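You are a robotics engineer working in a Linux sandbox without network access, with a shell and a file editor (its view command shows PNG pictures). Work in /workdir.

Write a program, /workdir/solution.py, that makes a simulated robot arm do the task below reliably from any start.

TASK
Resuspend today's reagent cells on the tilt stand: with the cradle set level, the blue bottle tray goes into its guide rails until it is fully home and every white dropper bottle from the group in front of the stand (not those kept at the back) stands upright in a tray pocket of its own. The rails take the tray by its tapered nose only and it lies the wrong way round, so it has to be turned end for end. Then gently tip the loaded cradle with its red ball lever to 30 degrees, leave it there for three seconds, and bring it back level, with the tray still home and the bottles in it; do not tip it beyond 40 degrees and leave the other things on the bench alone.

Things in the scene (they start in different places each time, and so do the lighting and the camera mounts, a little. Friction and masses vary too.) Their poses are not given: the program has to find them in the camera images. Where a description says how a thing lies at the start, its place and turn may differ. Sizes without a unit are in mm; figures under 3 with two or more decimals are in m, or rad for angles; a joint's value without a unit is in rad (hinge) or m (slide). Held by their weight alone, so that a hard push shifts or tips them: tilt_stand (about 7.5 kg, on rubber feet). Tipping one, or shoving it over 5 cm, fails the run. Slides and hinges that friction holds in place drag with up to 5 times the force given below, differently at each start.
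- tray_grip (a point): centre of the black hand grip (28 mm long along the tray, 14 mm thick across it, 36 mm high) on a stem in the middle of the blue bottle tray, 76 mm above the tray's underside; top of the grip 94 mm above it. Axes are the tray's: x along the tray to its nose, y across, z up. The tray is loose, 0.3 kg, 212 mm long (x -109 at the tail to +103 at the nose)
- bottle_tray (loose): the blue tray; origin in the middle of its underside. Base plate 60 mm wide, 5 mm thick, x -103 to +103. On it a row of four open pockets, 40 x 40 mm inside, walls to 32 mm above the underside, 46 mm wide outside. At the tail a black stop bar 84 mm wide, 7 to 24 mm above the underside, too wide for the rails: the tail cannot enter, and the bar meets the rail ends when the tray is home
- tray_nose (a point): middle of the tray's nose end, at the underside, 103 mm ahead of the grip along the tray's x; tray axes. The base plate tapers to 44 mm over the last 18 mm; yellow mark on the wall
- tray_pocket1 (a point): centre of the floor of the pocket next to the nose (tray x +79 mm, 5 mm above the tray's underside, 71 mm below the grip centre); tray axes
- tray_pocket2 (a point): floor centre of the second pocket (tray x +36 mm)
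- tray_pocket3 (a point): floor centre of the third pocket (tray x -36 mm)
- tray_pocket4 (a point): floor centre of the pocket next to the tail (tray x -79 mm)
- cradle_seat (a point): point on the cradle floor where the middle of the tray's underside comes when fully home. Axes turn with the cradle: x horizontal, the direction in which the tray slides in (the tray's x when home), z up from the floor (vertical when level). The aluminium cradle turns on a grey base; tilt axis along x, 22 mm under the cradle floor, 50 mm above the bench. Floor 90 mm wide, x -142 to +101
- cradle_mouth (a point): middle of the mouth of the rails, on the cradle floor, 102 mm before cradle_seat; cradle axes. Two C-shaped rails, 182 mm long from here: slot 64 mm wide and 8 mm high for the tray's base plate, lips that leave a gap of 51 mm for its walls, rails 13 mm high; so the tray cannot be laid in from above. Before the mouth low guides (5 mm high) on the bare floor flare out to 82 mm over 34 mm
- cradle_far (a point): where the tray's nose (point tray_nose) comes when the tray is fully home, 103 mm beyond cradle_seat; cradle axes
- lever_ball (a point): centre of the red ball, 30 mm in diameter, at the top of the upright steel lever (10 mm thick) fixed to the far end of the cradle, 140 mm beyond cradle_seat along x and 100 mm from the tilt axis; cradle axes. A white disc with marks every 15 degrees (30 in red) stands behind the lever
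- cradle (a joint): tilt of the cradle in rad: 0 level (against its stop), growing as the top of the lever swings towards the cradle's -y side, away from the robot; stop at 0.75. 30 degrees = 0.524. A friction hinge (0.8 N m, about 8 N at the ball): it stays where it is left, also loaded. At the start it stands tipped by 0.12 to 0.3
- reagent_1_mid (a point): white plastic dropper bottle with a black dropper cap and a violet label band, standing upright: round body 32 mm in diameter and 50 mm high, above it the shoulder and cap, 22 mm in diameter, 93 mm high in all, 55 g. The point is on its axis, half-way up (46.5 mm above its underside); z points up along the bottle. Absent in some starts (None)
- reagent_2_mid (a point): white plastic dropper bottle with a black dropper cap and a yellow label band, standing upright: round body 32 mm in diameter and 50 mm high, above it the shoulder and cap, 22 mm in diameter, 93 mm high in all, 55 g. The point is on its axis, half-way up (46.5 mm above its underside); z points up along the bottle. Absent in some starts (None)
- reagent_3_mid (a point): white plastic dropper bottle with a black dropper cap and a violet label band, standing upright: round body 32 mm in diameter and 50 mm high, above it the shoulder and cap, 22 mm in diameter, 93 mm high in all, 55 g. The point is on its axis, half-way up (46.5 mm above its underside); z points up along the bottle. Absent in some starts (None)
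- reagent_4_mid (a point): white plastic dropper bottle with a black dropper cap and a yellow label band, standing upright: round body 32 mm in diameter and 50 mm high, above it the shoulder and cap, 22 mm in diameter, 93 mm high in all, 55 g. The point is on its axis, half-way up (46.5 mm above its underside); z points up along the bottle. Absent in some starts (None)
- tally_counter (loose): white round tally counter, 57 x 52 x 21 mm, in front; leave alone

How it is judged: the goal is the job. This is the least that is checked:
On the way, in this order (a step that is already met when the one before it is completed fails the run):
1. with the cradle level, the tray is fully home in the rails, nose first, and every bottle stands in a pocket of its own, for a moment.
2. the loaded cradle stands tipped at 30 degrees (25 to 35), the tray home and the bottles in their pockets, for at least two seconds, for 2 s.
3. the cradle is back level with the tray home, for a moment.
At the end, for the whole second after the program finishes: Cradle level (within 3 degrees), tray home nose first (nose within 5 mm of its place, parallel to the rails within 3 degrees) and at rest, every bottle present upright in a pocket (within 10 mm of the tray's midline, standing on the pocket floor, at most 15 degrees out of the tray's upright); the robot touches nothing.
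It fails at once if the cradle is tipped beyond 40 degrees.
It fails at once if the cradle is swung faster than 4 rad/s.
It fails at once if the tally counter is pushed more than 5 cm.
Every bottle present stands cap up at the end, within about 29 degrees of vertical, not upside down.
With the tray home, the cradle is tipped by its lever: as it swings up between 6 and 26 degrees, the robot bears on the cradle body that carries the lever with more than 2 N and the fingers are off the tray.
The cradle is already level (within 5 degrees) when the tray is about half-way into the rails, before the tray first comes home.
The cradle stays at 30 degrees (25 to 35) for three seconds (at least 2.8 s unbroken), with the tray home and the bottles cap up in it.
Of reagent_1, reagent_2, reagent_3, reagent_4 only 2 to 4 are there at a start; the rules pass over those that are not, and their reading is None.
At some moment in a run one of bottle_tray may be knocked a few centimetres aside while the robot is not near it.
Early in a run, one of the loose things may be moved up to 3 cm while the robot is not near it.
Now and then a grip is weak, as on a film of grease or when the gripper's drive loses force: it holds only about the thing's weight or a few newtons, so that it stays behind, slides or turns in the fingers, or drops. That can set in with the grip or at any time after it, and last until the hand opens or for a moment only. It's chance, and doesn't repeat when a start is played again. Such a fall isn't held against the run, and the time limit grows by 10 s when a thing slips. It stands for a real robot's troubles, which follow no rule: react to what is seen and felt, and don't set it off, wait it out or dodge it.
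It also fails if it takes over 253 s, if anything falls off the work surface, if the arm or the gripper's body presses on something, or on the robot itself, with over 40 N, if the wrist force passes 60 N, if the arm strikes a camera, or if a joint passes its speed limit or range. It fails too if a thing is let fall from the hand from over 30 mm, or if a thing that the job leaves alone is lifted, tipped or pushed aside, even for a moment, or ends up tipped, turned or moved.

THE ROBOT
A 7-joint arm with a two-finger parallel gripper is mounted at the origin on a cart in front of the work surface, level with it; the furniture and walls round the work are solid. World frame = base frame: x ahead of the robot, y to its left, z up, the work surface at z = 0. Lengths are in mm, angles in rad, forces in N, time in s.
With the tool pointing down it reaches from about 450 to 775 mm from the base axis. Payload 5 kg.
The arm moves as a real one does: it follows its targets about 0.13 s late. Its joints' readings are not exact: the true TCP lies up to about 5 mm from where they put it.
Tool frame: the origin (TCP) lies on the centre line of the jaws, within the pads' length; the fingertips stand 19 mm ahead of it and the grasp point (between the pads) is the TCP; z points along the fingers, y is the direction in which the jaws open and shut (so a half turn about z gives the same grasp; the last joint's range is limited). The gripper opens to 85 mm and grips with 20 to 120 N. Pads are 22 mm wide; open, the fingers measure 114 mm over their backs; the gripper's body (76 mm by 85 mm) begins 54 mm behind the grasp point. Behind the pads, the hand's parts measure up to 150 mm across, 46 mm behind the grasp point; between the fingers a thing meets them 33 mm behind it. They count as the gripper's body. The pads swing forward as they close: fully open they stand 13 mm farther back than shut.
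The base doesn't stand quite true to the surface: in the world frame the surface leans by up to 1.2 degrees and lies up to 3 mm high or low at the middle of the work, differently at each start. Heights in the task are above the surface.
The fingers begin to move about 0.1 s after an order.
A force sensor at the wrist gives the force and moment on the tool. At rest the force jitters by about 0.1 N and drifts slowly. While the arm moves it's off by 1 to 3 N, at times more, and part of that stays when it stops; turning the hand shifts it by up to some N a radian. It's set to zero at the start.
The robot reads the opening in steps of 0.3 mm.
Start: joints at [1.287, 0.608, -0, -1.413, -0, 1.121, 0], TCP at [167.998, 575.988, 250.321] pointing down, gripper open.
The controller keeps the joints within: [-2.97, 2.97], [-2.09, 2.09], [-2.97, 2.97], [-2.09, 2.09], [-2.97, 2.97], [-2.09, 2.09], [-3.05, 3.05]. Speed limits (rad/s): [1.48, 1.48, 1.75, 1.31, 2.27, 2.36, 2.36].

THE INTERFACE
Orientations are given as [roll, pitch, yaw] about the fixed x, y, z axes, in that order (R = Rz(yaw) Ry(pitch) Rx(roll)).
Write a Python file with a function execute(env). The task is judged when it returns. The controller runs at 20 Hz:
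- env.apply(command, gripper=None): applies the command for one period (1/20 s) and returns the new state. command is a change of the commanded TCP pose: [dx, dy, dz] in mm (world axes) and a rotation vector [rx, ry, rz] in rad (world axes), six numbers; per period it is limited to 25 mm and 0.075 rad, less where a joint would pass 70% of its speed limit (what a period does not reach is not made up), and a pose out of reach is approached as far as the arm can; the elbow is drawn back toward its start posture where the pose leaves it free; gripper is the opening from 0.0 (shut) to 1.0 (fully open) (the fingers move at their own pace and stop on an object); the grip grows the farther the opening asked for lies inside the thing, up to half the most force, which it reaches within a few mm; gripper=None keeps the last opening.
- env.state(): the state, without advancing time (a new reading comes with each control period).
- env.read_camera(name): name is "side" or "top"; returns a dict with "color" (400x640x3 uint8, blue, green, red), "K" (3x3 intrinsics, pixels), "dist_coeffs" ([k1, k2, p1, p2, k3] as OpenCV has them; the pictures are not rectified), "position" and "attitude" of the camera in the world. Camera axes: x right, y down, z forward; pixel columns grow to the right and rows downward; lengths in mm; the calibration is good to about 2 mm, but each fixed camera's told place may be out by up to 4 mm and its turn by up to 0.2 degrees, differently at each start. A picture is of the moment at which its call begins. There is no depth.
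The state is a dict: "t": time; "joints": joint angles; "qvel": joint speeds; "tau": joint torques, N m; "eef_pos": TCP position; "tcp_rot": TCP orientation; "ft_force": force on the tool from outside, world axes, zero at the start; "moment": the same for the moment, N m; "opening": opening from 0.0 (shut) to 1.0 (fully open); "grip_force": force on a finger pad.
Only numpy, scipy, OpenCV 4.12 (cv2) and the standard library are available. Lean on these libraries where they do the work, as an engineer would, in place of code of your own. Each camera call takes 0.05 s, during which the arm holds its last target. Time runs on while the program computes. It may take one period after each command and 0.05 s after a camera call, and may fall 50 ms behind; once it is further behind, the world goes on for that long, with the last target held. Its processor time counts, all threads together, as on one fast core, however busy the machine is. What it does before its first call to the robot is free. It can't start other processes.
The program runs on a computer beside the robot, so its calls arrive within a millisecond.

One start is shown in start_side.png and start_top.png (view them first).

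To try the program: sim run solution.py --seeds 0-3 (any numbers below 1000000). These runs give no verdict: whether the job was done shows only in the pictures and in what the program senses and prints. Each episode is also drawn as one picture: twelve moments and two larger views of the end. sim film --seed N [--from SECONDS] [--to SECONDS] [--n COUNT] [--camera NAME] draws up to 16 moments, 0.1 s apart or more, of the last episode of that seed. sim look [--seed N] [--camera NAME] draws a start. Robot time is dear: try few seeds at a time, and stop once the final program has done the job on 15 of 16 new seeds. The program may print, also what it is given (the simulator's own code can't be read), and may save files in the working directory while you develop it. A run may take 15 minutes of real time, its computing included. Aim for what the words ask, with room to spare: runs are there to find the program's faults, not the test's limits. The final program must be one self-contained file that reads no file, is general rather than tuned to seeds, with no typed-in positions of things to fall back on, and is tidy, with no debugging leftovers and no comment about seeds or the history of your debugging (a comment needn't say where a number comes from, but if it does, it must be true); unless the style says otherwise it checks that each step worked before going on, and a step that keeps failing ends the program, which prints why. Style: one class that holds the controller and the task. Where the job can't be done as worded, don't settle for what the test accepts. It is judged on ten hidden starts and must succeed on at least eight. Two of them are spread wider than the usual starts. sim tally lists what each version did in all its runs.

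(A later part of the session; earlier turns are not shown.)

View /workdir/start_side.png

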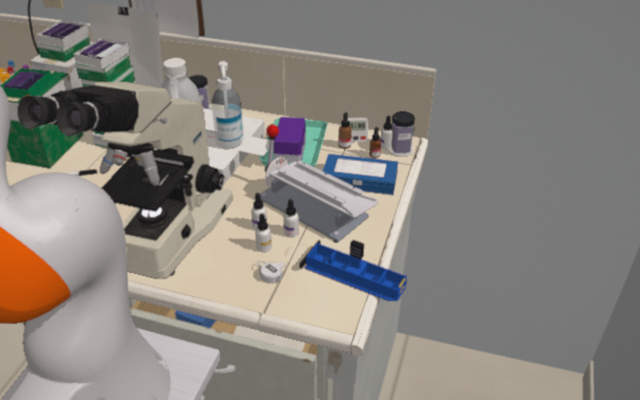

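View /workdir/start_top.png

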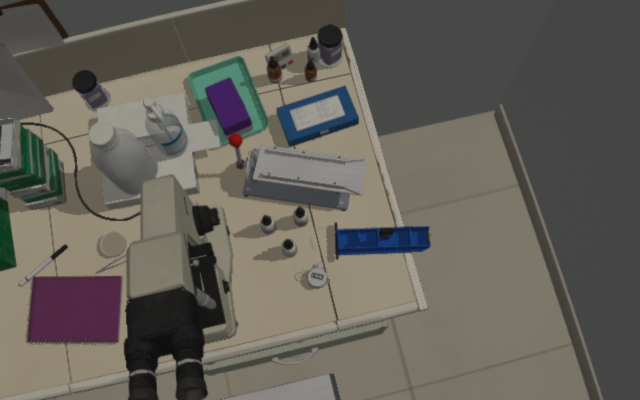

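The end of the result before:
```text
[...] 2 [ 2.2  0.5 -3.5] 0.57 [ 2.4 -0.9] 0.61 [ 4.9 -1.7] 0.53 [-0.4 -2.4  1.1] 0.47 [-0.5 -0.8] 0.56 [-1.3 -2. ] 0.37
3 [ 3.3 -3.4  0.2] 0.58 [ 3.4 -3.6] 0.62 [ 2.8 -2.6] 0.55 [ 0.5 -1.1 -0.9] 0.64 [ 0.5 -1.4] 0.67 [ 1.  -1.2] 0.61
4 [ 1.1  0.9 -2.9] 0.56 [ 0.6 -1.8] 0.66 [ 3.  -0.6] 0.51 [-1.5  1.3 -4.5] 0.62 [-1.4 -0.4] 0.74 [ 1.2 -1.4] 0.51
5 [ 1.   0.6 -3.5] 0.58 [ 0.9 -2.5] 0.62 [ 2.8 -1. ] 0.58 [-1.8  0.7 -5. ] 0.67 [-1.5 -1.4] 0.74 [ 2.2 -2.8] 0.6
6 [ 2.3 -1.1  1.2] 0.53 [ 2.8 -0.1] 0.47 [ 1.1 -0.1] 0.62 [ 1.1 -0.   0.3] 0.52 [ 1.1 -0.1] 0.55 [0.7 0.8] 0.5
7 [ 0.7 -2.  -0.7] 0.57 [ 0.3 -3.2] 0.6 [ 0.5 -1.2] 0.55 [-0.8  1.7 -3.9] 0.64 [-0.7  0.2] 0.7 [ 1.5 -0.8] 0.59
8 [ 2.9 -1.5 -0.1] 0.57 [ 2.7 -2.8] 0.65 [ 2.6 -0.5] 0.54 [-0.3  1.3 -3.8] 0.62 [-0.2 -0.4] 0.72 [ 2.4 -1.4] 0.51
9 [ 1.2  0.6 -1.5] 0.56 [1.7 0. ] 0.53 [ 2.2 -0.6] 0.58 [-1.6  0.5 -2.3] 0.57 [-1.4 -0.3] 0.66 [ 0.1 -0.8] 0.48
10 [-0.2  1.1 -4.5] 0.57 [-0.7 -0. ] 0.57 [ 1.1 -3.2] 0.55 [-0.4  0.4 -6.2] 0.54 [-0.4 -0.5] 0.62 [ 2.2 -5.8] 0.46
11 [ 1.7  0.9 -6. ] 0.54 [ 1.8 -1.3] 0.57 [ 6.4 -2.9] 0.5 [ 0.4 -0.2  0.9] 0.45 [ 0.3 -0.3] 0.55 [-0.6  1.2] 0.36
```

```bash
cd /workdir; cat > solution.py <<'E'
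"""Load the tilt stand with the tray and the reagent bottles, tip it to 30 degrees and back.

Lengths are in mm, angles in rad, forces in N. A frame is a pair (origin, Rotation); a bottle is a
pair (middle of its underside, axis). The hand's attitude is three numbers: the horizontal vector
by which its tips lean out of the vertical, and its yaw.

The microscope's eyepieces overhang the bench beside the upper arm, so most of the work is done
with a leaning hand, which makes the elbow settle away from them. After every step the arm parks,
both cameras look, and the next step is chosen from what they show.
"""
from collections import Counter
from itertools import product

import cv2
import numpy as np
from scipy import ndimage, optimize
from scipy.spatial.transform import Rotation

X, Y, Z = np.eye(3)
DEG = np.pi / 180
CAMERAS = ("top", "side")


def grid(*coordinates):
    return np.array(list(product(*coordinates)), float)


# Robot
PERIOD = 0.05
STROKE = 85.0
TIP = 19.0                      # fingertips ahead of the TCP
PAD = 11.0                      # half the pads' width
HAND = 280.3                    # wrist to TCP
JOINT_AXES = np.array([Z, Y, Z, -Y, Z, Y, Z])
LINKS = (360, 0, 420, 0, 400, 0, HAND)
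JOINT_LIMITS = np.array([2.97, 2.09, 2.97, 2.09, 2.97, 2.09, 3.05])
PARK = (590.0, -1.2, 410.0)     # radius, bearing and height: out of both cameras' way

# Keep-out zones round the microscope, which is a fixture of the bench
EYEPIECE_ZONE = np.array([[159.0, 38.0, 457.0], [319.0, 50.0, 387.0]])
LEFT_LIMIT = -5.0
CROSSING = (500.0, 520.0)       # radius and height at which the hand passes over it

# Stand, in the frame of the level cradle's seat
BENCH = -72.0
BALL = np.array([140.0, 0.0, 78.0])
BALL_RADIUS = 15.0
LEVER = 100.0
TILT = 30 * DEG

# Tray, in its own frame
WALLS = np.vstack([grid((-102, 102), (-23, 23), [8]), grid((-102, 100), (-23, 23), [32])])
PLATE = np.vstack([grid((-103, 85), (-30, 30), (0, 5)), grid([103], (-22, 22), (0, 5))])
TAIL = -109.0
STOP_BAR = grid((TAIL, -103), (-42, 42), (7, 24))
BEFORE_BAR = grid((-103, 200), (-150, 150), [24])
HAND_GRIP = grid((-14, 14), (-7, 7), (58, 94))
GRIP_HELD = np.array([0.0, 0.0, 77.0])
GRIP_WIDTH = 14.0
POCKETS = (79.0, 36.0, -36.0, -79.0)
POCKET_FLOOR = 5.0
TRAY_LEAN = 33 * DEG

# Bottle, from its underside
BODY_WIDTH = 32.0
CAP_WIDTH = 22.0
CAP_SEEN = 66.0                 # centre of the cap's dark outline
CAP_HELD = 77.0


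def unit(v):
    return v / np.linalg.norm(v, axis=-1, keepdims=True)


def bearing(v):
    return np.arctan2(v[1], v[0])


def wrap(angle):
    return (angle + np.pi) % (2 * np.pi) - np.pi


def polar(radius, angle, height=0.0):
    return np.array([radius * np.cos(angle), radius * np.sin(angle), height])


def to_world(frame, points):
    return frame[0] + frame[1].apply(points)


def to_local(frame, points):
    return frame[1].apply(points - frame[0], inverse=True)


def shifted(frame, shift):
    return to_world(frame, shift), frame[1]


def heading_of(frame):
    return bearing(frame[1].apply(X))


def leaning(heading, lean, spin=0.0):
    """The attitude with the tips leaning towards a heading and the jaws across it, then spun."""
    return polar(lean, heading, heading + spin)


def hand_rotation(attitude):
    return (Rotation.from_rotvec([attitude[1], -attitude[0], 0])
            * Rotation.from_euler("xz", [np.pi, attitude[2]]))


def outline(pixels):
    return cv2.convexHull(np.float32(pixels))[:, 0]


def maximise(score, steps, evaluations=200):
    """The local maximum of score nearest the origin, as (place, value)."""
    steps = np.asarray(steps, float)
    simplex = np.vstack([np.zeros(len(steps)), np.eye(len(steps))])
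    best = optimize.minimize(lambda u: -score(u * steps), simplex[0], method="Nelder-Mead",
                             options=dict(initial_simplex=simplex, xatol=0.04, fatol=np.inf,
                                          maxfev=evaluations))
    return best.x * steps, -best.fun


class TiltStandJob:
    def __init__(self, env):
        cv2.setNumThreads(1)
        self.env = env
        self.state = env.state()
        self.rest_joints = np.array(self.state["joints"], float)
        self.pos = np.array(self.state["eef_pos"], float)
        self.attitude = leaning(self.state["tcp_rot"][2], 0)
        self.jaws = STROKE
        self.views = {}
        self.trim = {name: Rotation.identity() for name in CAMERAS}
        self.backdrop = {}
        self.stand = None           # frame of the level cradle's seat
        self.pitch = 0.0            # lean of the bench along the tilt axis
        self.level_reading = 0.0    # tilt that the cameras read with the cradle at its stop
        self.clearing = None        # place on the bench that the tray leaves free
        self.home = None            # depth of the tray in the rails when pushed home, as felt
        self.tipped = False
        self.tries = Counter()

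    # ------------------------------------------------------------------ cameras

    def look(self, names=CAMERAS):
        for name in names:
            view = dict(self.env.read_camera(name))
            view["rotation"] = self.trim[name] * Rotation.from_euler("xyz", view["attitude"])
            view["color"] = view["color"].astype(np.float32)
            view["first"] = self.views[name]["first"] if name in self.views else view["color"]
            blue, green, red = cv2.split(view["color"])
            view["value"] = cv2.max(cv2.max(blue, green), red)
            view["hue"] = (green - red) / np.maximum(blue - red, 1)
            view["blue"] = (np.clip(np.minimum(blue - red, 2 * (blue - green)) / 50, 0, 1)
                            * (green > red - 4))
            if name in self.backdrop:
                where, hue = self.backdrop[name]
                view["blue"][where] *= np.clip((hue - view["hue"][where] - 0.03) / 0.06, 0, 1)
            self.views[name] = view

    def project(self, name, points):
        view = self.views[name]
        local = to_local((view["position"], view["rotation"]), np.reshape(points, (-1, 3)))
        pixels, _ = cv2.projectPoints(local, np.zeros(3), np.zeros(3), view["K"],
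                                      view["dist_coeffs"])
        return pixels.reshape(np.shape(points)[:-1] + (2,))

    def ray(self, name, pixels):
        view = self.views[name]
        flat = cv2.undistortPoints(np.array(pixels, float).reshape(-1, 1, 2), view["K"],
                                   view["dist_coeffs"])[:, 0]
        rays = view["rotation"].apply(np.c_[flat, np.ones(len(flat))])
        return unit(rays).reshape(np.shape(pixels)[:-1] + (3,))

    def at_height(self, name, pixels, height):
        eye, rays = self.views[name]["position"], self.ray(name, pixels)
        return eye + rays * (height - eye[2]) / rays[..., 2:]

    def triangulate(self, pixels):
        """The point seen at the two cameras' pixels, and by how much their rays miss."""
        eyes = np.array([self.views[name]["position"] for name in CAMERAS])
        rays = np.array([self.ray(name, pixels[name]) for name in CAMERAS])
        depth = np.linalg.lstsq(np.c_[rays[0], -rays[1]], eyes[1] - eyes[0], rcond=None)[0]
        ends = eyes + depth[:, None] * rays
        return ends.mean(axis=0), np.linalg.norm(ends[0] - ends[1])

    def align_cameras(self, point, pixels):
        """Turn each camera's model so that it sees the point at the given pixel."""
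        for name, view in self.views.items():
            turn = Rotation.align_vectors(point - view["position"],
                                          self.ray(name, pixels[name]))[0]
            self.trim[name] = turn * self.trim[name]
            view["rotation"] = turn * view["rotation"]

    def sample(self, name, layer, pixels):
        image = self.views[name][layer]
        values = cv2.remap(image, np.float32(pixels).reshape(1, -1, 2), None, cv2.INTER_LINEAR,
                           borderMode=cv2.BORDER_REPLICATE)
        return values.reshape(np.shape(pixels)[:-1] + image.shape[2:])

    def seen(self, name, layer, points):
        return self.sample(name, layer, self.project(name, points))

    def blob_centre(self, name, pixel, inside, radius):
        """Sub-pixel centre and area of the patch round a pixel whose colours pass inside()."""
        steps = np.arange(-radius, radius + 0.1, 0.25)
        offsets = np.stack(np.meshgrid(steps, steps), axis=-1)
        mask = inside(self.sample(name, "color", pixel + offsets))
        labels = ndimage.label(mask & (np.linalg.norm(offsets, axis=-1) <= radius))[0]
        mask = labels == labels[len(steps) // 2, len(steps) // 2]
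        return pixel + offsets[mask].mean(axis=0), mask.sum() / 16

    # ------------------------------------------------------------------ finding the stand

    def find_ball(self):
        """The lever's ball and its pixels: the round red blob that both cameras see up high."""
        def is_red(color):
            blue, green, red = cv2.split(color)
            return (0.78 * red - np.maximum(blue, green) > 12) & (2 * (green - blue) < red - green)

        blobs = {}
        for name in CAMERAS:
            mask = np.uint8(is_red(self.views[name]["color"]))
            _, _, stats, centres = cv2.connectedComponentsWithStats(mask)
            blobs[name] = [self.blob_centre(name, centre, is_red, 11)[0]
                           for (_, _, w, h, area), centre in zip(stats, centres)
                           if 45 < area < 280 and area > 0.5 * max(w, h) ** 2]
        pairs = [dict(top=top, side=side) for top in blobs["top"] for side in blobs["side"]]
        for pixels in sorted(pairs, key=lambda pair: self.triangulate(pair)[1]):
            point, miss = self.triangulate(pixels)
            if miss < 25 and 100 < point[2] < 185:
                return point, pixels
        raise RuntimeError("the lever's red ball is not to be seen")

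    def find_stand(self, ball):
        """The frame of the level cradle's seat, and the cradle's tilt."""
        def axes(heading):
            return Rotation.from_euler("ZY", [heading, self.pitch])

        along = np.arange(-95, 76, 4)
        strips = (grid(along, np.arange(-30, 90, 1.5), [0]) - BALL).reshape(len(along), -1, 3)

        def sharpness(heading):
            """The stand's long edges stay crisp only when averaged along its true axis."""
            colors = self.seen("top", "color", ball + strips @ axes(heading).as_matrix().T)
            return np.log(np.square(np.diff(colors.mean(axis=0), axis=0)).sum())

        rough = max(np.arange(30, 120, 1.5) * DEG, key=sharpness)
        near = np.linspace(-2, 2, 17) * DEG
        curve = np.polyfit(near, [sharpness(rough + turn) for turn in near], 2)
        rotation = axes(rough + np.clip(-curve[1] / (2 * curve[0]), near[0], near[-1]))
        rim = grid(along, [45], [-3]) - BALL

        def rim_contrast(tilt):
            """The bright floor's near rim against the shade under it."""
            frame = (ball, rotation * Rotation.from_rotvec(tilt * X))
            inner, outer = (self.seen("top", "value", to_world(frame, rim + side * Y))
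                            for side in (-2, 2))
            return np.mean(inner - outer)

        tilt = max(np.arange(-0.08, 0.62, 0.005), key=rim_contrast) - self.level_reading
        level_ball = ball + rotation.apply(self.lever_arm(0) - self.lever_arm(tilt))
        return (level_ball - rotation.apply(BALL), rotation), tilt

    def track_stand(self):
        """The cradle's tilt; the stand is found afresh if its ball has moved."""
        ball, _ = self.find_ball()
        if np.linalg.norm(ball - self.ball_at(0)) < 1.5:
            return 0.0
        self.stand, tilt = self.find_stand(ball)
        return tilt

    @staticmethod
    def lever_arm(tilt):
        return LEVER * np.array([0, -np.sin(tilt), np.cos(tilt)])

    def ball_at(self, tilt):
        return to_world(self.stand, BALL + self.lever_arm(tilt) - self.lever_arm(0))

    def above_bench(self, point, height=0.0):
        return point + (BENCH + height - to_local(self.stand, point)[2]) * Z

    # ------------------------------------------------------------------ finding the tray

    def note_backdrop(self):
        """Remember the blue things behind the stand, so as not to take them for the tray."""
        for name, view in self.views.items():
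            rows, columns = np.nonzero(cv2.dilate(view["blue"], None) > 0.5)
            points = self.at_height(name, np.c_[columns, rows], 20)
            behind = to_local(self.stand, points)[:, 1] < 30
            where = rows[behind], columns[behind]
            self.backdrop[name] = where, np.minimum(view["hue"][where], 0.6)
            view["blue"][where] = 0

    def step_across(self, name, layer, pixels, reach):
        """Inside minus outside all along a convex outline, and the length of each edge."""
        hull = outline(pixels)
        edges = np.roll(hull, -1, axis=0) - hull
        lengths = np.linalg.norm(edges, axis=1)
        outward = edges[:, None, ::-1] * [1, -1] / lengths[:, None, None]
        along = hull[:, None] + edges[:, None] * np.linspace(0.04, 0.96, 20)[:, None]
        offsets = reach * np.array([-1, -0.4, 0.4, 1])[:, None, None, None]
        values = self.sample(name, layer, along + offsets * outward)
        return (values[0] + values[1] - values[2] - values[3]) / 2, lengths

    def tray_score(self, frame, names, reach, in_rails=False):
        """How well the outlines of the blue body and of the black parts match the pictures."""
        parts = [STOP_BAR, HAND_GRIP, BEFORE_BAR, WALLS] + [PLATE] * (not in_rails)
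        points = to_world(frame, np.vstack(parts))
        score = 0
        for name in names:
            bar, grip, unhidden, body = np.split(self.project(name, points), [8, 16, 20])
            if to_local(frame, self.views[name]["position"])[0] < TAIL:
                area, overlap = cv2.intersectConvexConvex(outline(body), outline(unhidden))
                body = overlap if area > 0 else body
            steps, lengths = self.step_across(name, "blue", body, reach)
            score += 0.6 * np.average(steps.mean(axis=1), weights=lengths)
            for part in (bar, grip):
                steps, lengths = self.step_across(name, "value", part, reach)
                score -= 0.2 * np.average(np.tanh(steps / 60).mean(axis=1), weights=lengths)
        return score / len(names)

    def fit_tray(self, frame, free, names=CAMERAS, reaches=(4, 1.5), in_rails=False):
        """Refine a tray frame in its free coordinates (0-2 shifts, 3-5 turns); None if no match."""
        free = list(free)

        def moved(change):
            full = np.zeros(6)
            full[free] = change
            return to_world(frame, full[:3]), frame[1] * Rotation.from_rotvec(full[3:])

        for reach in reaches:
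            steps = reach * np.array([1.2, 1.2, 1.2, 0.02, 0.012, 0.012])[free]
            change, score = maximise(lambda c: self.tray_score(moved(c), names, reach, in_rails),
                                     steps)
            frame = moved(change)
        return frame if score > 0.3 else None

    def find_tray(self):
        """The frame of the tray outside the rails."""
        mask = cv2.morphologyEx(np.uint8(self.views["top"]["blue"] > 0.7), cv2.MORPH_CLOSE,
                                np.ones((7, 7)))
        count, labels, stats, _ = cv2.connectedComponentsWithStats(mask)
        if count < 2 or stats[1:, 4].max() < 600:
            raise RuntimeError("the blue tray is not to be seen")
        pixels = outline(np.argwhere(labels == 1 + stats[1:, 4].argmax())[:, ::-1])
        guesses = []
        for height, flip in product(range(-10, 100, 8), (0, np.pi)):
            box = cv2.boxPoints(cv2.minAreaRect(
                np.float32(self.at_height("top", pixels, height + 17)[:, :2])))
            side = max(box[1] - box[0], box[2] - box[1], key=np.linalg.norm)
            guesses.append((np.r_[box.mean(axis=0), height],
                            Rotation.from_rotvec((bearing(side) + flip) * Z)))
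        guess = max(guesses, key=lambda frame: self.tray_score(frame, CAMERAS, 5))
        fits = [self.fit_tray((guess[0], guess[1] * Rotation.from_rotvec(flip * Z)),
                              (0, 1, 2, 4, 5)) for flip in (0, np.pi)]
        if not any(fits):
            raise RuntimeError("the tray does not lie with its grip up")
        return max(filter(None, fits), key=lambda frame: self.tray_score(frame, CAMERAS, 2))

    def find_tray_in_rails(self, names=CAMERAS):
        """The tray's frame if it lies in the rails, else None."""
        guess = max((shifted(self.stand, x * X) for x in range(-177, 7, 3)),
                    key=lambda frame: self.tray_score(frame, names, 2, in_rails=True))
        free = (0, 1, 2, 5) if names == CAMERAS else (0, 2)
        tray = self.fit_tray(guess, free, names, (1.5,), in_rails=True)
        if tray is None or np.abs(to_local(self.stand, tray[0])[1:]).max() > 8:
            return None
        return tray if abs(wrap(heading_of(tray) - heading_of(self.stand))) < 5 * DEG else None

    # ------------------------------------------------------------------ finding the bottles

    def dark_spots(self):
        """Pixels of the top view's cap-sized dark blobs on and in front of the stand."""
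        value = self.views["top"]["value"]
        smooth = cv2.GaussianBlur(value, (0, 0), 2)
        depth = 1 - smooth / cv2.GaussianBlur(value + 1, (0, 0), 7)
        peaks = np.argwhere((depth == cv2.dilate(depth, np.ones((9, 9)))) & (depth > 0.22))[:, ::-1]
        circle = np.array([polar(1, angle)[:2] for angle in np.arange(0, 360, 15) * DEG])
        spots = []
        for pixel, point in zip(peaks, self.at_height("top", peaks, 60)):
            x, y, _ = to_local(self.stand, point)
            if point[1] > LEFT_LIMIT - 15 or x < -300 or not -130 < y < 420:
                continue
            dark = smooth[pixel[1], pixel[0]]
            inner, outer = (self.sample("top", "value", pixel + r * circle) for r in (2.8, 6.5))
            span = np.percentile(outer, 60) - dark
            if span < 0.3 * dark or np.percentile(inner, 85) > dark + 0.45 * span:
                continue
            centre, area = self.blob_centre(
                "top", pixel, lambda color: color.max(axis=-1) < dark + 0.3 * span, 7.5)
            if area > 35:
                spots.append(centre)
        return spots

    def cap_contrast(self, name, base):
        """How much an upright bottle, were it there, would show a dark cap on a white shoulder."""
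        across = unit(np.cross(Z, self.views[name]["position"] - base))
        cap = [base + z * Z + t * across for z, t in ((63, -5), (63, 5), (70, 0), (82, 0))]
        shoulder = [base + polar(13.5, bearing(across) - angle * DEG, 49)
                    for angle in range(30, 151, 30)]
        colors = self.seen(name, "color", np.array(cap + shoulder))
        dark, white = colors[:4].max(axis=1).mean(), np.median(colors[4:].min(axis=1))
        return (white - dark) / (white + dark + 1)

    def find_standing_bottles(self):
        """Bases of the bottles that stand on the bench in front of the stand."""
        found = []
        for pixel in self.dark_spots():
            cap = self.above_bench(self.at_height("top", pixel, CAP_SEEN), CAP_SEEN)
            base = self.at_height("top", pixel, cap[2]) - CAP_SEEN * Z
            top = self.cap_contrast("top", base)
            if top > 0.2 and to_local(self.stand, base)[1] > 70:
                side = max(self.cap_contrast("side", point)
                           for point in base + grid([0], (-3, 0, 3), (-5, 0, 5)))
                found += [(top + side, base)] * int(side > 0.1)
        found.sort(key=lambda item: -item[0])
        bases = []
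        for contrast, base in found:
            if contrast > 0.55 * found[0][0] and all(np.linalg.norm(base - b) > 30 for b in bases):
                bases.append(base)
        return bases

    def filled_pockets(self, tray):
        """The pockets in which a bottle is seen upright."""
        play = grid((-4, 0, 4), (-4, 0, 4), [POCKET_FLOOR])
        return [pocket for pocket in POCKETS
                if any(all(self.cap_contrast(name, base) > 0.15 for name in CAMERAS)
                       for base in to_world(tray, play + pocket * X))]

    def bottle_score(self, caps, axes):
        """How well bottles with these cap centres and axes would match both pictures."""
        cap = [(61, -5), (61, 5), (67, -5), (67, 5), (75, 0), (82, 0), (89, 0)]
        flanks = grid((78, 87), (-10, 10))
        body = grid((5, 25, 35, 45), (-10, 0, 10))
        inner, outer = (grid((6, 18, 30, 42), (-r, r)) for r in (13.5, 18.5))
        along, aside = np.vstack([cap, flanks, body, inner, outer]).T[..., None]
        score = 0
        for name in CAMERAS:
            across = unit(np.cross(axes, self.views[name]["position"] - caps))
            pixels = self.project(name, caps[:, None] + (along - CAP_SEEN) * axes[:, None]
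                                  + aside * across[:, None])
            colors = self.sample(name, "color", pixels)
            change = np.linalg.norm(colors - self.sample(name, "first", pixels), axis=2)
            dark, beside, white, inside, outside = np.split(colors, [7, 11, 23, 31], axis=1)
            dark, beside, white = dark.max(axis=2), beside.max(axis=2), white.min(axis=2)
            cues = [(white - dark.mean(axis=1, keepdims=True)) / 70, (beside - dark[:, -1:]) / 70,
                    np.linalg.norm(inside - outside, axis=2) / 60, change[:, 11:23] / 25]
            score = score + sum(np.tanh(cue).mean(axis=1) for cue in cues) / 8
        return score

    def find_stray_bottle(self, upright):
        """A bottle that has fallen over, given the bases of those that have not; or None."""
        axes = np.array([polar(np.cos(rise), turn, np.sin(rise))
                         for rise, turn in grid((0, 20, 40, 60), range(0, 360, 12)) * DEG])
        known = [self.project("top", base + CAP_SEEN * Z) for base in upright]
        best = (0.5, None)
        for pixel in self.dark_spots():
            darkening = self.sample("top", "first", pixel).max() - self.sample("top", "value", pixel)
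            if any(np.linalg.norm(pixel - other) < 6 for other in known) or abs(darkening) < 0:
                continue
            lying = self.above_bench(self.at_height("top", pixel, 16), 16)[2]
            line = self.at_height("top", pixel, lying + np.arange(0, 150, 4.0)[:, None])
            value = ndimage.gaussian_filter1d(self.seen("side", "value", line), 1.5)
            caps = np.vstack([line[0], line[value == ndimage.minimum_filter1d(value, 9)]])
            scores = np.array([self.bottle_score(cap + 0 * axes, axes) for cap in caps])
            if scores.max() < 0.4:
                continue
            row, column = np.unravel_index(scores.argmax(), scores.shape)
            cap, axis = caps[row], axes[column]
            change, score = maximise(
                lambda c: self.bottle_score(cap + c[None, :3], unit(axis + c[None, 3:]))[0],
                [2, 2, 2, 0.1, 0.1, 0.1], 300)
            if score > best[0]:
                axis = unit(axis + change[3:])
                best = score, (cap + change[:3] - CAP_SEEN * axis, axis)
        return best[1]

    # ------------------------------------------------------------------ models of arm and hand

    def posture(self, pos, attitude):
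        """The joints at which the controller comes to rest at a pose; None if out of reach."""
        goal = hand_rotation(attitude) * Rotation.from_rotvec(np.pi * Z)
        joints = np.array([bearing(pos) - 0.2, 0.7, 0.2, -1.35, 0.3, 1.2,
                           bearing(pos) - attitude[2]])
        for _ in range(20):
            turn, point, axes, origins = np.eye(3), np.zeros(3), [], []
            turns = Rotation.from_rotvec(JOINT_AXES * joints[:, None]).as_matrix()
            for axis, link, own in zip(JOINT_AXES, LINKS, turns):
                axes.append(turn @ axis)
                origins.append(point)
                turn = turn @ own
                point = point + link * turn[:, 2]
            jacobian = np.c_[np.cross(axes, point - origins) / 1000, axes].T
            error = np.r_[(pos - point) / 1000, (goal * Rotation.from_matrix(turn.T)).as_rotvec()]
            pull = 0.6 * np.r_[0, (self.rest_joints - joints)[1:6], 0]
            inverse = np.linalg.pinv(jacobian)
            joints += np.clip(inverse @ error, -0.4, 0.4) + pull - inverse @ jacobian @ pull
        return joints if np.abs(error).max() < 0.005 else None

    @staticmethod
    def eyepiece_gap(joints):
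        """Room between the upper arm, which bulges to the left, and the eyepieces."""
        along = np.linspace(40, 420, 60)
        arm = np.c_[0 * along, np.interp(along, [40, 200], [54, 0]), along]
        arm = to_world((LINKS[0] * Z, Rotation.from_euler("ZY", joints[:2])), arm)
        distance = np.linalg.norm(arm[:, None] - np.linspace(*EYEPIECE_ZONE, 16), axis=2)
        return (distance - np.linspace(83, 98, 16)).min()

    def arm_room(self, pos, attitude):
        """The eyepiece gap at a pose, or less if a joint would be near its limit."""
        joints = self.posture(pos, attitude)
        if joints is None:
            return -100.0
        return min(self.eyepiece_gap(joints), 200 * (JOINT_LIMITS - np.abs(joints)).min())

    @staticmethod
    def hand_room(pos, attitude, jaws, points):
        """Room between the hand, taken as a few boxes, and the given points."""
        local = to_local((pos, hand_rotation(attitude)), points)[:, None]
        local[..., :2] = np.abs(local[..., :2])
        half = jaws / 2
        low = np.array([[0, half, -19], [0, half, -40], [0, 0, -60], [0, 0, -95], [0, 0, -200],
                        [0, 0, -350]])
        high = np.array([[PAD, half + 15, TIP], [19, half + 24, -17], [19, half + 33, -28],
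                         [19, 65, -50], [38, 43, -54], [75, 75, -190]])
        return np.linalg.norm(local - np.clip(local, low, high), axis=2).min()

    def obstacles(self, bottles):
        """Points on the stand, on the side of the microscope's zone and on the given bottles."""
        along = range(-142, 102, 9)
        stand = np.vstack([grid(along, (-45, 45), [0]), grid(along[4:], (-23, 23), [32]),
                           grid(range(-114, 131, 9), [62], [BENCH + 12]), HAND_GRIP,
                           BALL + grid((-10, 10), (-10, 10), (-70, -40, -10, 10))])
        wall = grid(range(280, 600, 15), [LEFT_LIMIT], range(10, 200, 20))
        surface = np.array([polar(r, a * DEG, z) for a in range(0, 360, 30)
                            for r, z in ((16, 0), (16, 25), (16, 50), (11, 72), (11, 93))])
        return np.vstack([to_world(self.stand, stand), wall]
                         + [to_world((base, Rotation.align_vectors(axis, Z)[0]), surface)
                            for base, axis in bottles])

    def roomiest(self, options):
        """The best of some (merit, poses, plan), once a cramped arm at any pose counts against it."""
        best = (-np.inf, None)
        for merit, poses, plan in sorted(options, key=lambda option: -option[0]):
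            room = 18
            for pose in poses:
                if merit + room - 18 > best[0]:
                    room = min(room, self.arm_room(*pose))
            if room > 7 and merit + room - 18 > best[0]:
                best = merit + room - 18, plan
        return best[1]

    # ------------------------------------------------------------------ moving and feeling

    @property
    def force(self):
        return np.array(self.state["ft_force"], float)

    @property
    def opening(self):
        return STROKE * self.state["opening"]

    def holds(self, width):
        return abs(self.opening - width) < 4

    def step(self, pos, attitude=None):
        attitude = self.attitude if attitude is None else attitude
        turn = hand_rotation(attitude) * hand_rotation(self.attitude).inv()
        self.state = self.env.apply(np.r_[pos - self.pos, turn.as_rotvec()],
                                    gripper=self.jaws / STROKE)
        self.pos, self.attitude = pos, attitude

    def wait(self, seconds):
        for _ in range(round(seconds / PERIOD)):
            self.step(self.pos)

    def settle(self):
        """Let the arm catch up, and make up whatever the controller's speed limits cut off."""
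        for _ in range(15):
            for _ in range(8):
                self.step(self.pos)
                actual = Rotation.from_euler("xyz", self.state["tcp_rot"])
                error = np.r_[self.pos - self.state["eef_pos"],
                              (hand_rotation(self.attitude) * actual.inv()).as_rotvec()]
                size = max(np.linalg.norm(error[:3]), HAND * np.linalg.norm(error[3:]))
                if size < 0.8:
                    return
            if np.linalg.norm(self.force) > 8:
                return
            self.state = self.env.apply(error * min(1, 6 / size))
        raise RuntimeError(f"the arm cannot reach {self.pos.round()}")

    def move(self, pos, attitude=None, speed=260.0, settle=True, guard=np.inf):
        """Move smoothly, round the base; False if a force beyond the guard ends the move early."""
        start, first, zero = self.pos, self.attitude, self.force
        last = first if attitude is None else attitude
        wrists = [p - HAND * hand_rotation(a).apply(Z) - LINKS[0] * Z
                  for p, a in ((start, first), (pos, last))]
        distance = np.linalg.norm(pos - start)
        duration = max(distance / speed, np.sqrt(distance / 300), np.abs(last - first).max(),
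                       np.linalg.norm(wrists[1] - wrists[0]) / 250,
                       np.linalg.norm((last - first)[:2]) / 0.55,
                       np.ptp(np.linalg.norm(wrists, axis=1)) / 120, PERIOD)
        ends = np.array([[np.hypot(p[0], p[1]), bearing(p), p[2]] for p in (start, pos)])
        progress, trail = 0.0, [start, start]
        while progress < 1:
            progress = min(1.0, progress + self.pace() * PERIOD / duration)
            u = progress ** 2 * (3 - 2 * progress)
            self.step(polar(*(ends[0] + u * (ends[1] - ends[0]))), first + u * (last - first))
            if np.linalg.norm(self.force - zero) > guard:
                self.step(trail[-2])
                self.settle()
                return False
            trail.append(np.array(self.state["eef_pos"], float))
        if settle:
            self.settle()
        return True

    def pace(self):
        """Slows a move that closes in on the eyepieces, giving the elbow time to swing away."""
        joints, speeds = np.array(self.state["joints"]), np.array(self.state["qvel"])
        now, soon = self.eyepiece_gap(joints), self.eyepiece_gap(joints + 0.3 * speeds)
        return np.interp(soon, [10, 18], [0.15, 1]) if soon < now - 0.5 else 1.0

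    def rise(self, height, speed=260.0):
        if self.pos[2] < height:
            self.move(np.r_[self.pos[:2], height], speed=speed, settle=False)

    @staticmethod
    def give(force, slack=1.0):
        """How far the hand yields to a force in one period."""
        return np.clip(0.012 * (force - np.clip(force, -slack, slack)), -0.3, 0.3)

    def set_jaws(self, width, yielding=False):
        """Move the fingers until they rest; a yielding hand centres itself on what they meet."""
        self.jaws = width
        zero, across, widths = self.force, hand_rotation(self.attitude).apply(Y), []
        while len(widths) < 8 or (np.ptp(widths[-4:]) > 0.4 and len(widths) < 50):
            self.step(self.pos + yielding * across * self.give((self.force - zero) @ across))
            widths.append(self.opening)

    def grip(self, width):
        """Close on a thing of the given width; whether it is firmly held."""
        self.set_jaws(width - 12, yielding=True)
        return self.holds(width) and self.state["grip_force"] > 15

    def touch(self, direction, reach, speed=9.0, threshold=2.5):
        """Advance until something is felt; the TCP's place there, or None."""
        zero = self.force
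        steps = int(reach / (speed * PERIOD))
        for count in range(steps + 4):
            self.step(self.pos + (count < steps) * speed * PERIOD * direction)
            if (zero - self.force) @ direction > threshold:
                contact = np.array(self.state["eef_pos"], float)
                self.step(contact - 0.12 * threshold * direction)
                self.wait(0.2)
                return contact
        return None

    def cross_over(self):
        """From the start pose over the microscope to the side where the work is."""
        self.move(polar(CROSSING[0], bearing(self.pos), CROSSING[1]), settle=False)
        self.move(polar(CROSSING[0], -0.6, CROSSING[1]), leaning(0.6, 0), settle=False)
        self.move(polar(620, -0.45, 220), leaning(0.4, 48 * DEG), settle=False)
        self.wait(2.0)

    def park(self):
        """Take the arm out of the cameras' way and look."""
        self.rise(215)
        self.move(polar(*PARK), leaning(PARK[1] + 90 * DEG, 12 * DEG))
        self.look()

    # ------------------------------------------------------------------ the lever

    def lever_attitude(self):
        """The least lean that keeps the arm off the eyepieces; the spin clears the bottles."""
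        for lean in np.arange(42, 56, 2) * DEG:
            attitude = leaning(bearing(self.ball_at(0)) + 45 * DEG, lean, 15 * DEG)
            if self.arm_room(self.ball_at(TILT), attitude) > 20:
                return attitude
        raise RuntimeError("the lever cannot be reached past the microscope")

    def calibrate(self, ball, pixels):
        """Feel the ball from three sides and bring the cameras into line with the arm."""
        attitude = self.lever_attitude()
        up, across, ahead = hand_rotation(attitude).as_matrix().T

        def feel(direction, standoff):
            contact = self.touch(direction, 30)
            if contact is None:
                raise RuntimeError("the lever's ball is not felt where it is seen")
            return ball + direction * ((contact - ball) @ direction + standoff + BALL_RADIUS)

        self.jaws = 58
        self.move(ball + 60 * Z, attitude, speed=160, settle=False)
        self.move(ball, speed=50)
        ball = feel(-across, -self.opening / 2)
        self.move(ball - 47 * ahead, speed=70, settle=False)
        self.set_jaws(0)
        ball = feel(ahead, TIP)
        self.move(ball - 42 * ahead + 39 * up, settle=False)
        self.move(ball - 6 * ahead + 39 * up)
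        ball = feel(-up, PAD)
        self.move(self.pos + 15 * up, settle=False)
        self.align_cameras(ball, pixels)
        return ball

    def feel_pitch(self):
        """Touch the cradle's floor before the mouth, to learn how the bench leans."""
        spot = -125 * X
        attitude = leaning(heading_of(self.stand), 25 * DEG)
        pos = to_world(self.stand, spot) - hand_rotation(attitude).apply([-PAD, 0, TIP])
        self.jaws = 0
        self.move(pos + 70 * Z, attitude, settle=False)
        self.move(pos + 10 * Z, speed=90)
        contact = self.touch(-Z, 22)
        if contact is None:
            raise RuntimeError("the cradle's floor is not felt where it is seen")
        self.pitch += (contact[2] - pos[2]) / (BALL[0] - spot[0])

    def take_lever(self, tilt):
        """Hold the ball lightly, so that it can turn in the fingers; returns the force's zero."""
        attitude = self.lever_attitude()
        pos = self.ball_at(tilt) - hand_rotation(attitude).apply([-1, 0, 9])
        self.jaws = 42
        if bearing(self.pos) < bearing(pos) - 0.3:
            self.move(polar(np.hypot(*pos[:2]), bearing(pos) - 0.25, 250), attitude, settle=False)
            self.wait(1.0)
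        self.move(pos + 65 * Z, attitude, speed=130)
        self.move(pos, speed=45)
        zero = self.force
        self.set_jaws(2 * BALL_RADIUS - 2.5, yielding=True)
        return zero

    def release_lever(self):
        self.set_jaws(40)
        self.rise(self.pos[2] + 70, speed=90)

    def swing(self, tilt, goal, zero):
        """Carry the ball along its arc to the goal, or to the cradle's stop if that comes first."""
        sense, start, drags = np.sign(goal - tilt), tilt, []
        while sense * (goal - tilt) > 1e-6 and self.holds(2 * BALL_RADIUS):
            rate = np.clip(3 * min(abs(tilt - start), tilt - 0.05, abs(goal - tilt)), 0.06, 0.2)
            after = tilt + sense * min(rate * PERIOD, abs(goal - tilt))
            advance = self.ball_at(after) - self.ball_at(tilt)
            load = self.force - zero
            drags.append(-load @ unit(advance))
            stopped = tilt < 0.03 and start - tilt > 0.045 and drags[-1] > drags[-6] + 3.5
            if stopped or np.linalg.norm(load) > 50:
                break
            self.step(self.pos + advance + self.give(load + drags[-1] * unit(advance)))
            tilt = after
        for _ in range(12):
            self.step(self.pos + self.give(self.force - zero))
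        return self.holds(2 * BALL_RADIUS)

    def felt_tilt(self):
        """The tilt at which the ball's arc passes midway between the jaws."""
        across = hand_rotation(self.attitude).apply(Y)
        return min(np.arange(-0.1, 0.75, 0.004),
                   key=lambda tilt: abs((self.ball_at(tilt) - self.state["eef_pos"]) @ across))

    def level_cradle(self, tilt):
        self.swing(tilt, -0.08, self.take_lever(tilt))
        self.release_lever()

    def tip_cradle(self):
        zero = self.take_lever(0)
        held = self.swing(0, TILT + 0.02, zero)
        if held and abs(self.felt_tilt() - TILT) > 1.5 * DEG:
            held = self.swing(self.felt_tilt(), TILT + 0.02, zero)
        if held and abs(self.felt_tilt() - TILT) < 3 * DEG:
            self.wait(3.0)
            self.tipped = True
        self.swing(self.felt_tilt(), -0.08, zero)
        self.release_lever()

    # ------------------------------------------------------------------ the tray

    def recheck_tray(self, tray):
        """The side camera's fix on a tray on the bench, or None if it is no longer there."""
        self.look(["side"])
        now = self.fit_tray(tray, (0, 1, 5), ["side"])
        return now if now and np.linalg.norm(now[0] - tray[0]) < 8 else None

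    def grip_tray(self, tray, lean):
        pos = to_world(tray, GRIP_HELD)
        heading = bearing(pos) + wrap(heading_of(tray) - bearing(pos))
        self.jaws = 50
        self.move(np.r_[pos[:2], max(pos[2] + 60, 190)], leaning(heading, lean), settle=False)
        self.move(pos + 55 * Z)
        return bool(self.recheck_tray(tray) and self.move(pos, speed=45, guard=6)
                    and self.grip(GRIP_WIDTH))

    def set_tray_down(self, pos):
        """Lower the tray until the bench takes its weight, and let go."""
        if self.move(pos + 12 * Z, speed=70, guard=6):
            self.touch(-Z, 18, speed=12, threshold=4)
        if self.pos[2] > pos[2] + 5:
            self.touch(-Z, self.pos[2] - pos[2], speed=20, threshold=15)
        self.set_jaws(34)

    def turn_tray(self, tray):
        """Turn the tray end for end above its neighbours and grip it anew with a leaning hand."""
        rest = to_world(tray, GRIP_HELD)
        heading = bearing(rest) + wrap(heading_of(tray) - bearing(rest))
        lean = next((lean for lean in np.arange(0, -20, -4) * DEG
                     if self.arm_room(rest, leaning(heading, lean)) > 13), -20 * DEG)
        if not self.grip_tray(tray, lean):
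            return None
        turned = leaning(heading + np.pi, lean)
        for _ in range(12):
            if self.arm_room(rest, turned) > 12:
                break
            rest = rest + 6 * polar(1, heading)
        self.rise(rest[2] + 112, speed=130)
        if not self.holds(GRIP_WIDTH):
            return None
        self.move(rest + 112 * Z, turned, settle=False)
        if not self.holds(GRIP_WIDTH):
            return None
        self.set_tray_down(rest)
        tray = self.recheck_tray((rest - GRIP_HELD, Rotation.from_rotvec(turned[2] * Z)))
        if tray and self.move(rest, leaning(turned[2], TRAY_LEAN), guard=8):
            return tray if self.grip(GRIP_WIDTH) else None
        return None

    def tray_in_hand(self, expected):
        """Whether the side camera shows the tray still sitting in the hand as it was gripped."""
        self.look(["side"])
        tray = self.fit_tray(expected, (0, 2, 4), ["side"])
        return bool(tray and np.linalg.norm(tray[0] - expected[0]) < 7
                    and (tray[1] * expected[1].inv()).magnitude() < 3.5 * DEG)

    def slide_in(self, offset):
        """Put the nose down between the guides and feed the tray into the rails, yielding."""
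        zero, forward = self.force, self.stand[1].apply(X)
        if self.touch(-Z, 22, threshold=2) is None:
            return False
        self.move(self.pos + 0.6 * Z)
        for _ in range(300):
            depth = to_local(self.stand, self.pos)[0] - offset
            load = self.stand[1].apply(self.force - zero, inverse=True)
            if depth > -35 or load[0] < -15 or not self.holds(GRIP_WIDTH):
                break
            speed = np.interp(np.linalg.norm(load), [3, 10], [20 if depth < -175 else 45, 6])
            self.step(self.pos + speed * PERIOD * forward
                      + self.stand[1].apply(2 * self.give(load * [0, 1, 1], 1.5)))
        self.step(self.pos - 1.5 * forward)
        self.wait(0.15)
        return depth > -125

    def insert_tray(self, tray):
        if np.cos(heading_of(tray) - heading_of(self.stand)) < 0:
            tray = self.turn_tray(tray)
        elif not self.grip_tray(tray, TRAY_LEAN):
            return
        if tray is None:
            return
        offset = to_local(tray, self.pos)[0]
        before = shifted(self.stand, [-209, 0, 13])
        start = to_world(before, GRIP_HELD + offset * X)
        rest, rest_attitude = self.pos, self.attitude
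        if to_local(self.stand, tray[0])[2] > BENCH + 12:
            rest = self.above_bench(self.clearing) + GRIP_HELD
        height = max(rest[2] + 112, self.pos[2] + 20)
        self.rise(height, speed=130)
        if not self.holds(GRIP_WIDTH):
            return
        self.move(np.r_[start[:2], height], leaning(heading_of(self.stand), TRAY_LEAN), speed=150)
        if self.tray_in_hand((before[0] + self.pos - start, before[1])):
            self.move(start)
            if self.slide_in(offset) or not self.holds(GRIP_WIDTH):
                return
            self.move(np.r_[start[:2], self.pos[2]], speed=40, guard=25)
        if self.holds(GRIP_WIDTH):
            self.rise(height + 20, speed=130)
            self.move(np.r_[rest[:2], self.pos[2]], rest_attitude, speed=150)
            self.set_tray_down(rest)

    def push_tray_home(self, tray):
        """Push on the stop bar with shut fingers until it meets the rails."""
        attitude = leaning(heading_of(self.stand), 25 * DEG)
        corner = hand_rotation(attitude).apply([PAD, 0, TIP])
        forward = self.stand[1].apply(X)

        def behind(frame):
            depth = to_local(self.stand, frame[0])[0]
            return to_world(self.stand, [depth + TAIL - 10, 0, 16]) - corner, depth

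        self.jaws = 0
        self.move(np.r_[behind(tray)[0][:2], 215], attitude, settle=False)
        self.look(["side"])
        start, depth = behind(self.find_tray_in_rails(("side",)) or tray)
        self.move(start + 45 * Z, speed=130, settle=False)
        if not self.move(start, speed=50, guard=7):
            return
        self.touch(forward, 4 - depth, speed=25, threshold=12)
        contact = self.touch(forward, 20, threshold=10)
        if contact is not None:
            depth = to_local(self.stand, contact + corner)[0] - TAIL - 0.7
            self.home = depth if abs(depth) < 5 else None
        self.move(self.pos - 8 * forward, settle=False)

    def is_home(self, tray):
        return self.home is not None and to_local(self.stand, tray[0])[0] > self.home - 3.5

    # ------------------------------------------------------------------ the bottles

    def plan_loading(self, target, skew, bases, others):
        """Which bottle to take next, and the hand's attitudes at the bottle and at the pocket."""
        for lean in np.arange(34, 52, 2) * DEG:
            placing = leaning(heading_of(self.stand) - skew, lean)
            if self.arm_room(target, placing) < 18:
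                continue
            options = []
            for base in bases:
                points = self.obstacles([(b, Z) for b in bases if b is not base] + others)
                for turn in range(52, 133, 10):
                    pose = base + CAP_HELD * Z, leaning(bearing(base) + turn * DEG, lean)
                    room = min(self.hand_room(*pose, 42, points), 15)
                    if room > 2:
                        merit = room - 0.03 * abs(turn - 82) - 0.002 * base[1]
                        options.append((merit, [pose], (base, pose[1], placing)))
            plan = self.roomiest(options)
            if plan:
                return plan
        raise RuntimeError("there is no room for the hand at any of the remaining bottles")

    def lower_bottle(self, target):
        """Lower the bottle onto the pocket's floor, feeling for the opening if it meets the rim."""
        for shift in ((0, 0), (4, 0), (-4, 0), (0, 4), (0, -4), (5, 4), (5, -4), (-5, -4), (-5, 4),
                      (9, 0), (-9, 0)):
            spot = target + self.stand[1].apply([*shift, 0])
            self.move(np.r_[spot[:2], self.pos[2]])
            self.touch(-Z, self.pos[2] - target[2] + 6, speed=16)
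            if self.pos[2] < target[2] + 17 or not self.holds(CAP_WIDTH):
                return True
            self.move(self.pos + 3 * Z, settle=False)
        return False

    def load_bottle(self, tray, pocket, bases, others):
        across = np.clip(to_local(self.stand, to_world(tray, pocket * X))[1], -1.5, 1.5)
        target = to_world(self.stand, [self.home + pocket, across, POCKET_FLOOR]) + CAP_HELD * Z
        skew = 18 * DEG if pocket == POCKETS[0] else 0
        base, picking, placing = self.plan_loading(target, skew, bases, others)
        cap = base + CAP_HELD * Z
        self.jaws = 42
        self.move(np.r_[base[:2], 200], picking, settle=False)
        self.move(cap + 45 * Z, speed=130, settle=False)
        if not (self.move(cap, speed=50, guard=7) and self.grip(CAP_WIDTH)):
            return
        self.rise(target[2] + 48, speed=140)
        if not self.holds(CAP_WIDTH):
            return
        before = target + 48 * Z + self.stand[1].apply(60 * Y)
        self.move(before, placing, speed=160)
        self.look(["side"])
        now = self.find_tray_in_rails(("side",))
        if now and to_local(tray, now[0])[0] < -5:
            knock = self.stand[1].apply(to_local(tray, now[0]) * X)
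            target, before = target + knock, before + knock
            self.move(before, settle=False)
        if not self.holds(CAP_WIDTH):
            return
        if self.move(target + 42 * Z, speed=70, guard=7) and self.lower_bottle(target):
            return
        self.rise(target[2] + 60, speed=60)
        self.move(before + 12 * Z, speed=90, settle=False)
        self.move(np.r_[cap[:2], self.pos[2]], picking, speed=160)
        self.move(cap + 35 * Z, speed=90)
        self.touch(-Z, 42, speed=16)

    def grasps(self, bottle, point):
        """Attitudes for gripping a bottle at a point, as (attitude, angle to the bottle's axis)."""
        for lean, turn in grid(range(3, 64, 10), range(0, 360, 15)) * DEG:
            ahead = polar(np.sin(lean), turn, -np.cos(lean))
            across = hand_rotation(polar(lean, turn)).apply(np.cross(ahead, bottle[1]), inverse=True)
            for flip in (0, np.pi):
                yaw = np.arctan2(across[0], across[1]) + flip
                yaw = bearing(point) + wrap(yaw - bearing(point))
                yield polar(lean, turn, yaw), np.arccos(np.clip(-ahead @ bottle[1], -1, 1))

    def plan_righting(self, bottle, others):
        """How to stand a fallen bottle in the clearing, or else lay it there with its cap to hand.

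        Returns the width gripped, and the hand's poses for taking the bottle and for leaving it.
        """
        base, axis = bottle
        points = self.obstacles(others)
        spot = self.above_bench(self.clearing)
        heading = bearing(spot) + 100 * DEG
        for along, width in ((CAP_HELD - 3, CAP_WIDTH), (30, BODY_WIDTH)):
            point, options = base + along * axis, []
            jaws = width + 16
            tips = grid((-PAD, PAD), (-jaws / 2 - 10, jaws / 2 + 10), [TIP - 2])
            for attitude, angle in self.grasps(bottle, point):
                rotation = hand_rotation(attitude)
                lowest = (point + rotation.apply(tips))[:, 2].min() - self.above_bench(point)[2]
                lift = max(0, 3 - lowest)
                if lift > 10 or (width == CAP_WIDTH and angle > 76 * DEG):
                    continue
                if width == CAP_WIDTH:
                    sense = np.sign(rotation.apply(X) @ axis)
                    leaving = spot + along * Z, leaning(heading, angle, (sense - 1) * np.pi / 2)
                elif abs(angle - np.pi / 2) < 25 * DEG:
                    turn = wrap(heading + np.pi - bearing(axis))
                    yaw = bearing(spot) + wrap(attitude[2] + turn - bearing(spot))
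                    leaving = (spot + (BODY_WIDTH / 2 + lift + 30 * axis[2]) * Z,
                               polar(np.hypot(*attitude[:2]), bearing(attitude) + turn, yaw))
                else:
                    continue
                taking = point + lift * Z, attitude
                room = min(self.hand_room(taking[0] + z * Z, attitude, jaws, points) for z in (0, 30))
                if room > 2:
                    merit = min(room, 10) - 0.7 * lift - 4 * abs(angle - 55 * DEG)
                    options.append((merit, [taking, leaving], (width, taking, leaving)))
            plan = self.roomiest(options)
            if plan:
                return plan
        raise RuntimeError("a bottle has fallen where the hand cannot get at it")

    def right_bottle(self, bottle, others):
        width, (pos, taking), (spot, leaving) = self.plan_righting(bottle, others)
        height = max(pos[2] + 70, 200)
        self.jaws = width + 16
        self.move(np.r_[pos[:2], height + 20], taking, settle=False)
        self.move(pos + 45 * Z, speed=110)
        self.touch(-Z, 45, speed=25, threshold=4)
        if not self.grip(width):
            return
        self.rise(height, speed=120)
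        self.move(np.r_[spot[:2], height], leaving, speed=160, settle=False)
        if self.holds(width):
            self.move(spot + 25 * Z, speed=110)
            self.touch(-Z, 40, speed=16)

    # ------------------------------------------------------------------ the job

    def count(self, step, limit=4):
        self.tries[step] += 1
        if self.tries[step] > limit:
            raise RuntimeError(f"could not {step} in {limit} tries")

    def survey(self):
        """Find the things, level the cradle and fix the stand's place; returns the bottle count."""
        self.look()
        ball, pixels = self.find_ball()
        self.align_cameras(ball, pixels)
        self.stand, _ = self.find_stand(ball)
        self.note_backdrop()
        self.cross_over()
        self.stand, tilt = self.find_stand(self.calibrate(ball, pixels))
        while True:
            self.count("level the cradle", 6)
            self.level_cradle(tilt)
            self.feel_pitch()
            self.park()
            ball, _ = self.find_ball()
            self.stand, tilt = self.find_stand(ball)
            if tilt < 3 * DEG:
                break
        self.level_reading = tilt
        self.stand = ball - self.stand[1].apply(BALL), self.stand[1]
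        self.clearing = to_world(self.find_tray(), -35 * X)
        total = len(self.find_standing_bottles())
        if not 0 < total <= len(POCKETS):
            raise RuntimeError(f"{total} bottles are seen in front of the stand")
        return total

    def tend_bottles(self, tray, filled, missing):
        """Load the next bottle, or pick up one that has fallen."""
        bases = self.find_standing_bottles()
        placed = [to_world(tray, [x, 0, POCKET_FLOOR]) for x in filled]
        stray = self.find_stray_bottle(bases + placed) if len(bases) < missing else None
        if stray and (not bases or to_local(self.stand, stray[0])[2] > -10):
            self.count("stand a fallen bottle up")
            self.right_bottle(stray, [(base, Z) for base in bases + placed])
            self.set_jaws(46)
        elif bases:
            self.count(f"load bottle {len(filled) + 1}")
            pocket = [x for x in POCKETS if x not in filled][-missing]
            self.load_bottle(tray, pocket, bases, [(b, Z) for b in placed] + [stray] * bool(stray))
            self.set_jaws(36)
        else:
            raise RuntimeError("a bottle is missing and is not to be seen on the bench")

    def run(self):
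        total = self.survey()
        while True:
            tilt = self.track_stand()
            tray = self.find_tray_in_rails()
            filled = self.filled_pockets(tray) if tray else []
            if tilt > 1.5 * DEG:
                self.count("level the cradle", 6)
                self.level_cradle(tilt)
            elif tray is None:
                self.count("put the tray into the rails", 5)
                self.insert_tray(self.find_tray())
                self.set_jaws(40)
            elif not self.is_home(tray):
                self.count("push the tray home", 5)
                self.tipped = False
                self.push_tray_home(tray)
            elif len(filled) < total:
                self.tipped = False
                self.tend_bottles(tray, filled, total - len(filled))
            elif not self.tipped:
                self.count("tip the cradle", 3)
                self.tip_cradle()
            else:
                return total
            self.park()


def execute(env):
    try:
        total = TiltStandJob(env).run()
    except RuntimeError as reason:
        print(f"Stopped: {reason}.")
    else:
        print(f"Done: {total} bottles were tipped to 30 degrees and the cradle is level again.")
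E
cd dev; python3 - <<'E'
from lg import *
d=run(1)
for t in (57.5,68,79,108.8):
    j=job(d,0.2); v=j.views; j2=job(d,t)
    for n in CAMERAS: j2.views[n]['first']=v[n]['color']
    j=j2; t0=time.time(); tr=j.find_tray_in_rails(); t1=time.time(); print(to_local(j.stand,tr[0]),to_local(j.stand,j.find_tray_in_rails(('side',))[0]),j.tray_score(tr,CAMERAS,1.5,True),j.filled_pockets(tr),t1-t0)
    B=j.find_standing_bottles(); t0=time.time(); s=j.find_stray_bottle(B); print(len(B),s and (to_local(j.stand,s[0]),j.stand[1].inv().apply(s[1])*100,j.bottle_score((s[0]+66*s[1])[None],s[1][None])*100),time.time()-t0)
for i in range(12):
    j=TiltStandJob(Fake(load(i))); j.look(); ball,px=j.find_ball(); j.align_cameras(ball,px); j.stand,tilt=j.find_stand(ball); j.note_backdrop(); t0=time.time(); tr=j.find_tray(); t0=time.time()-t0
    print(i,tr[0],tr[1].as_euler('ZYX',True),round(j.tray_score(tr,['side'],1.5),2),to_local(tr,j.recheck_tray(tr)[0]),len(j.find_standing_bottles()),round(t0,2))
E
./go.sh 1
```

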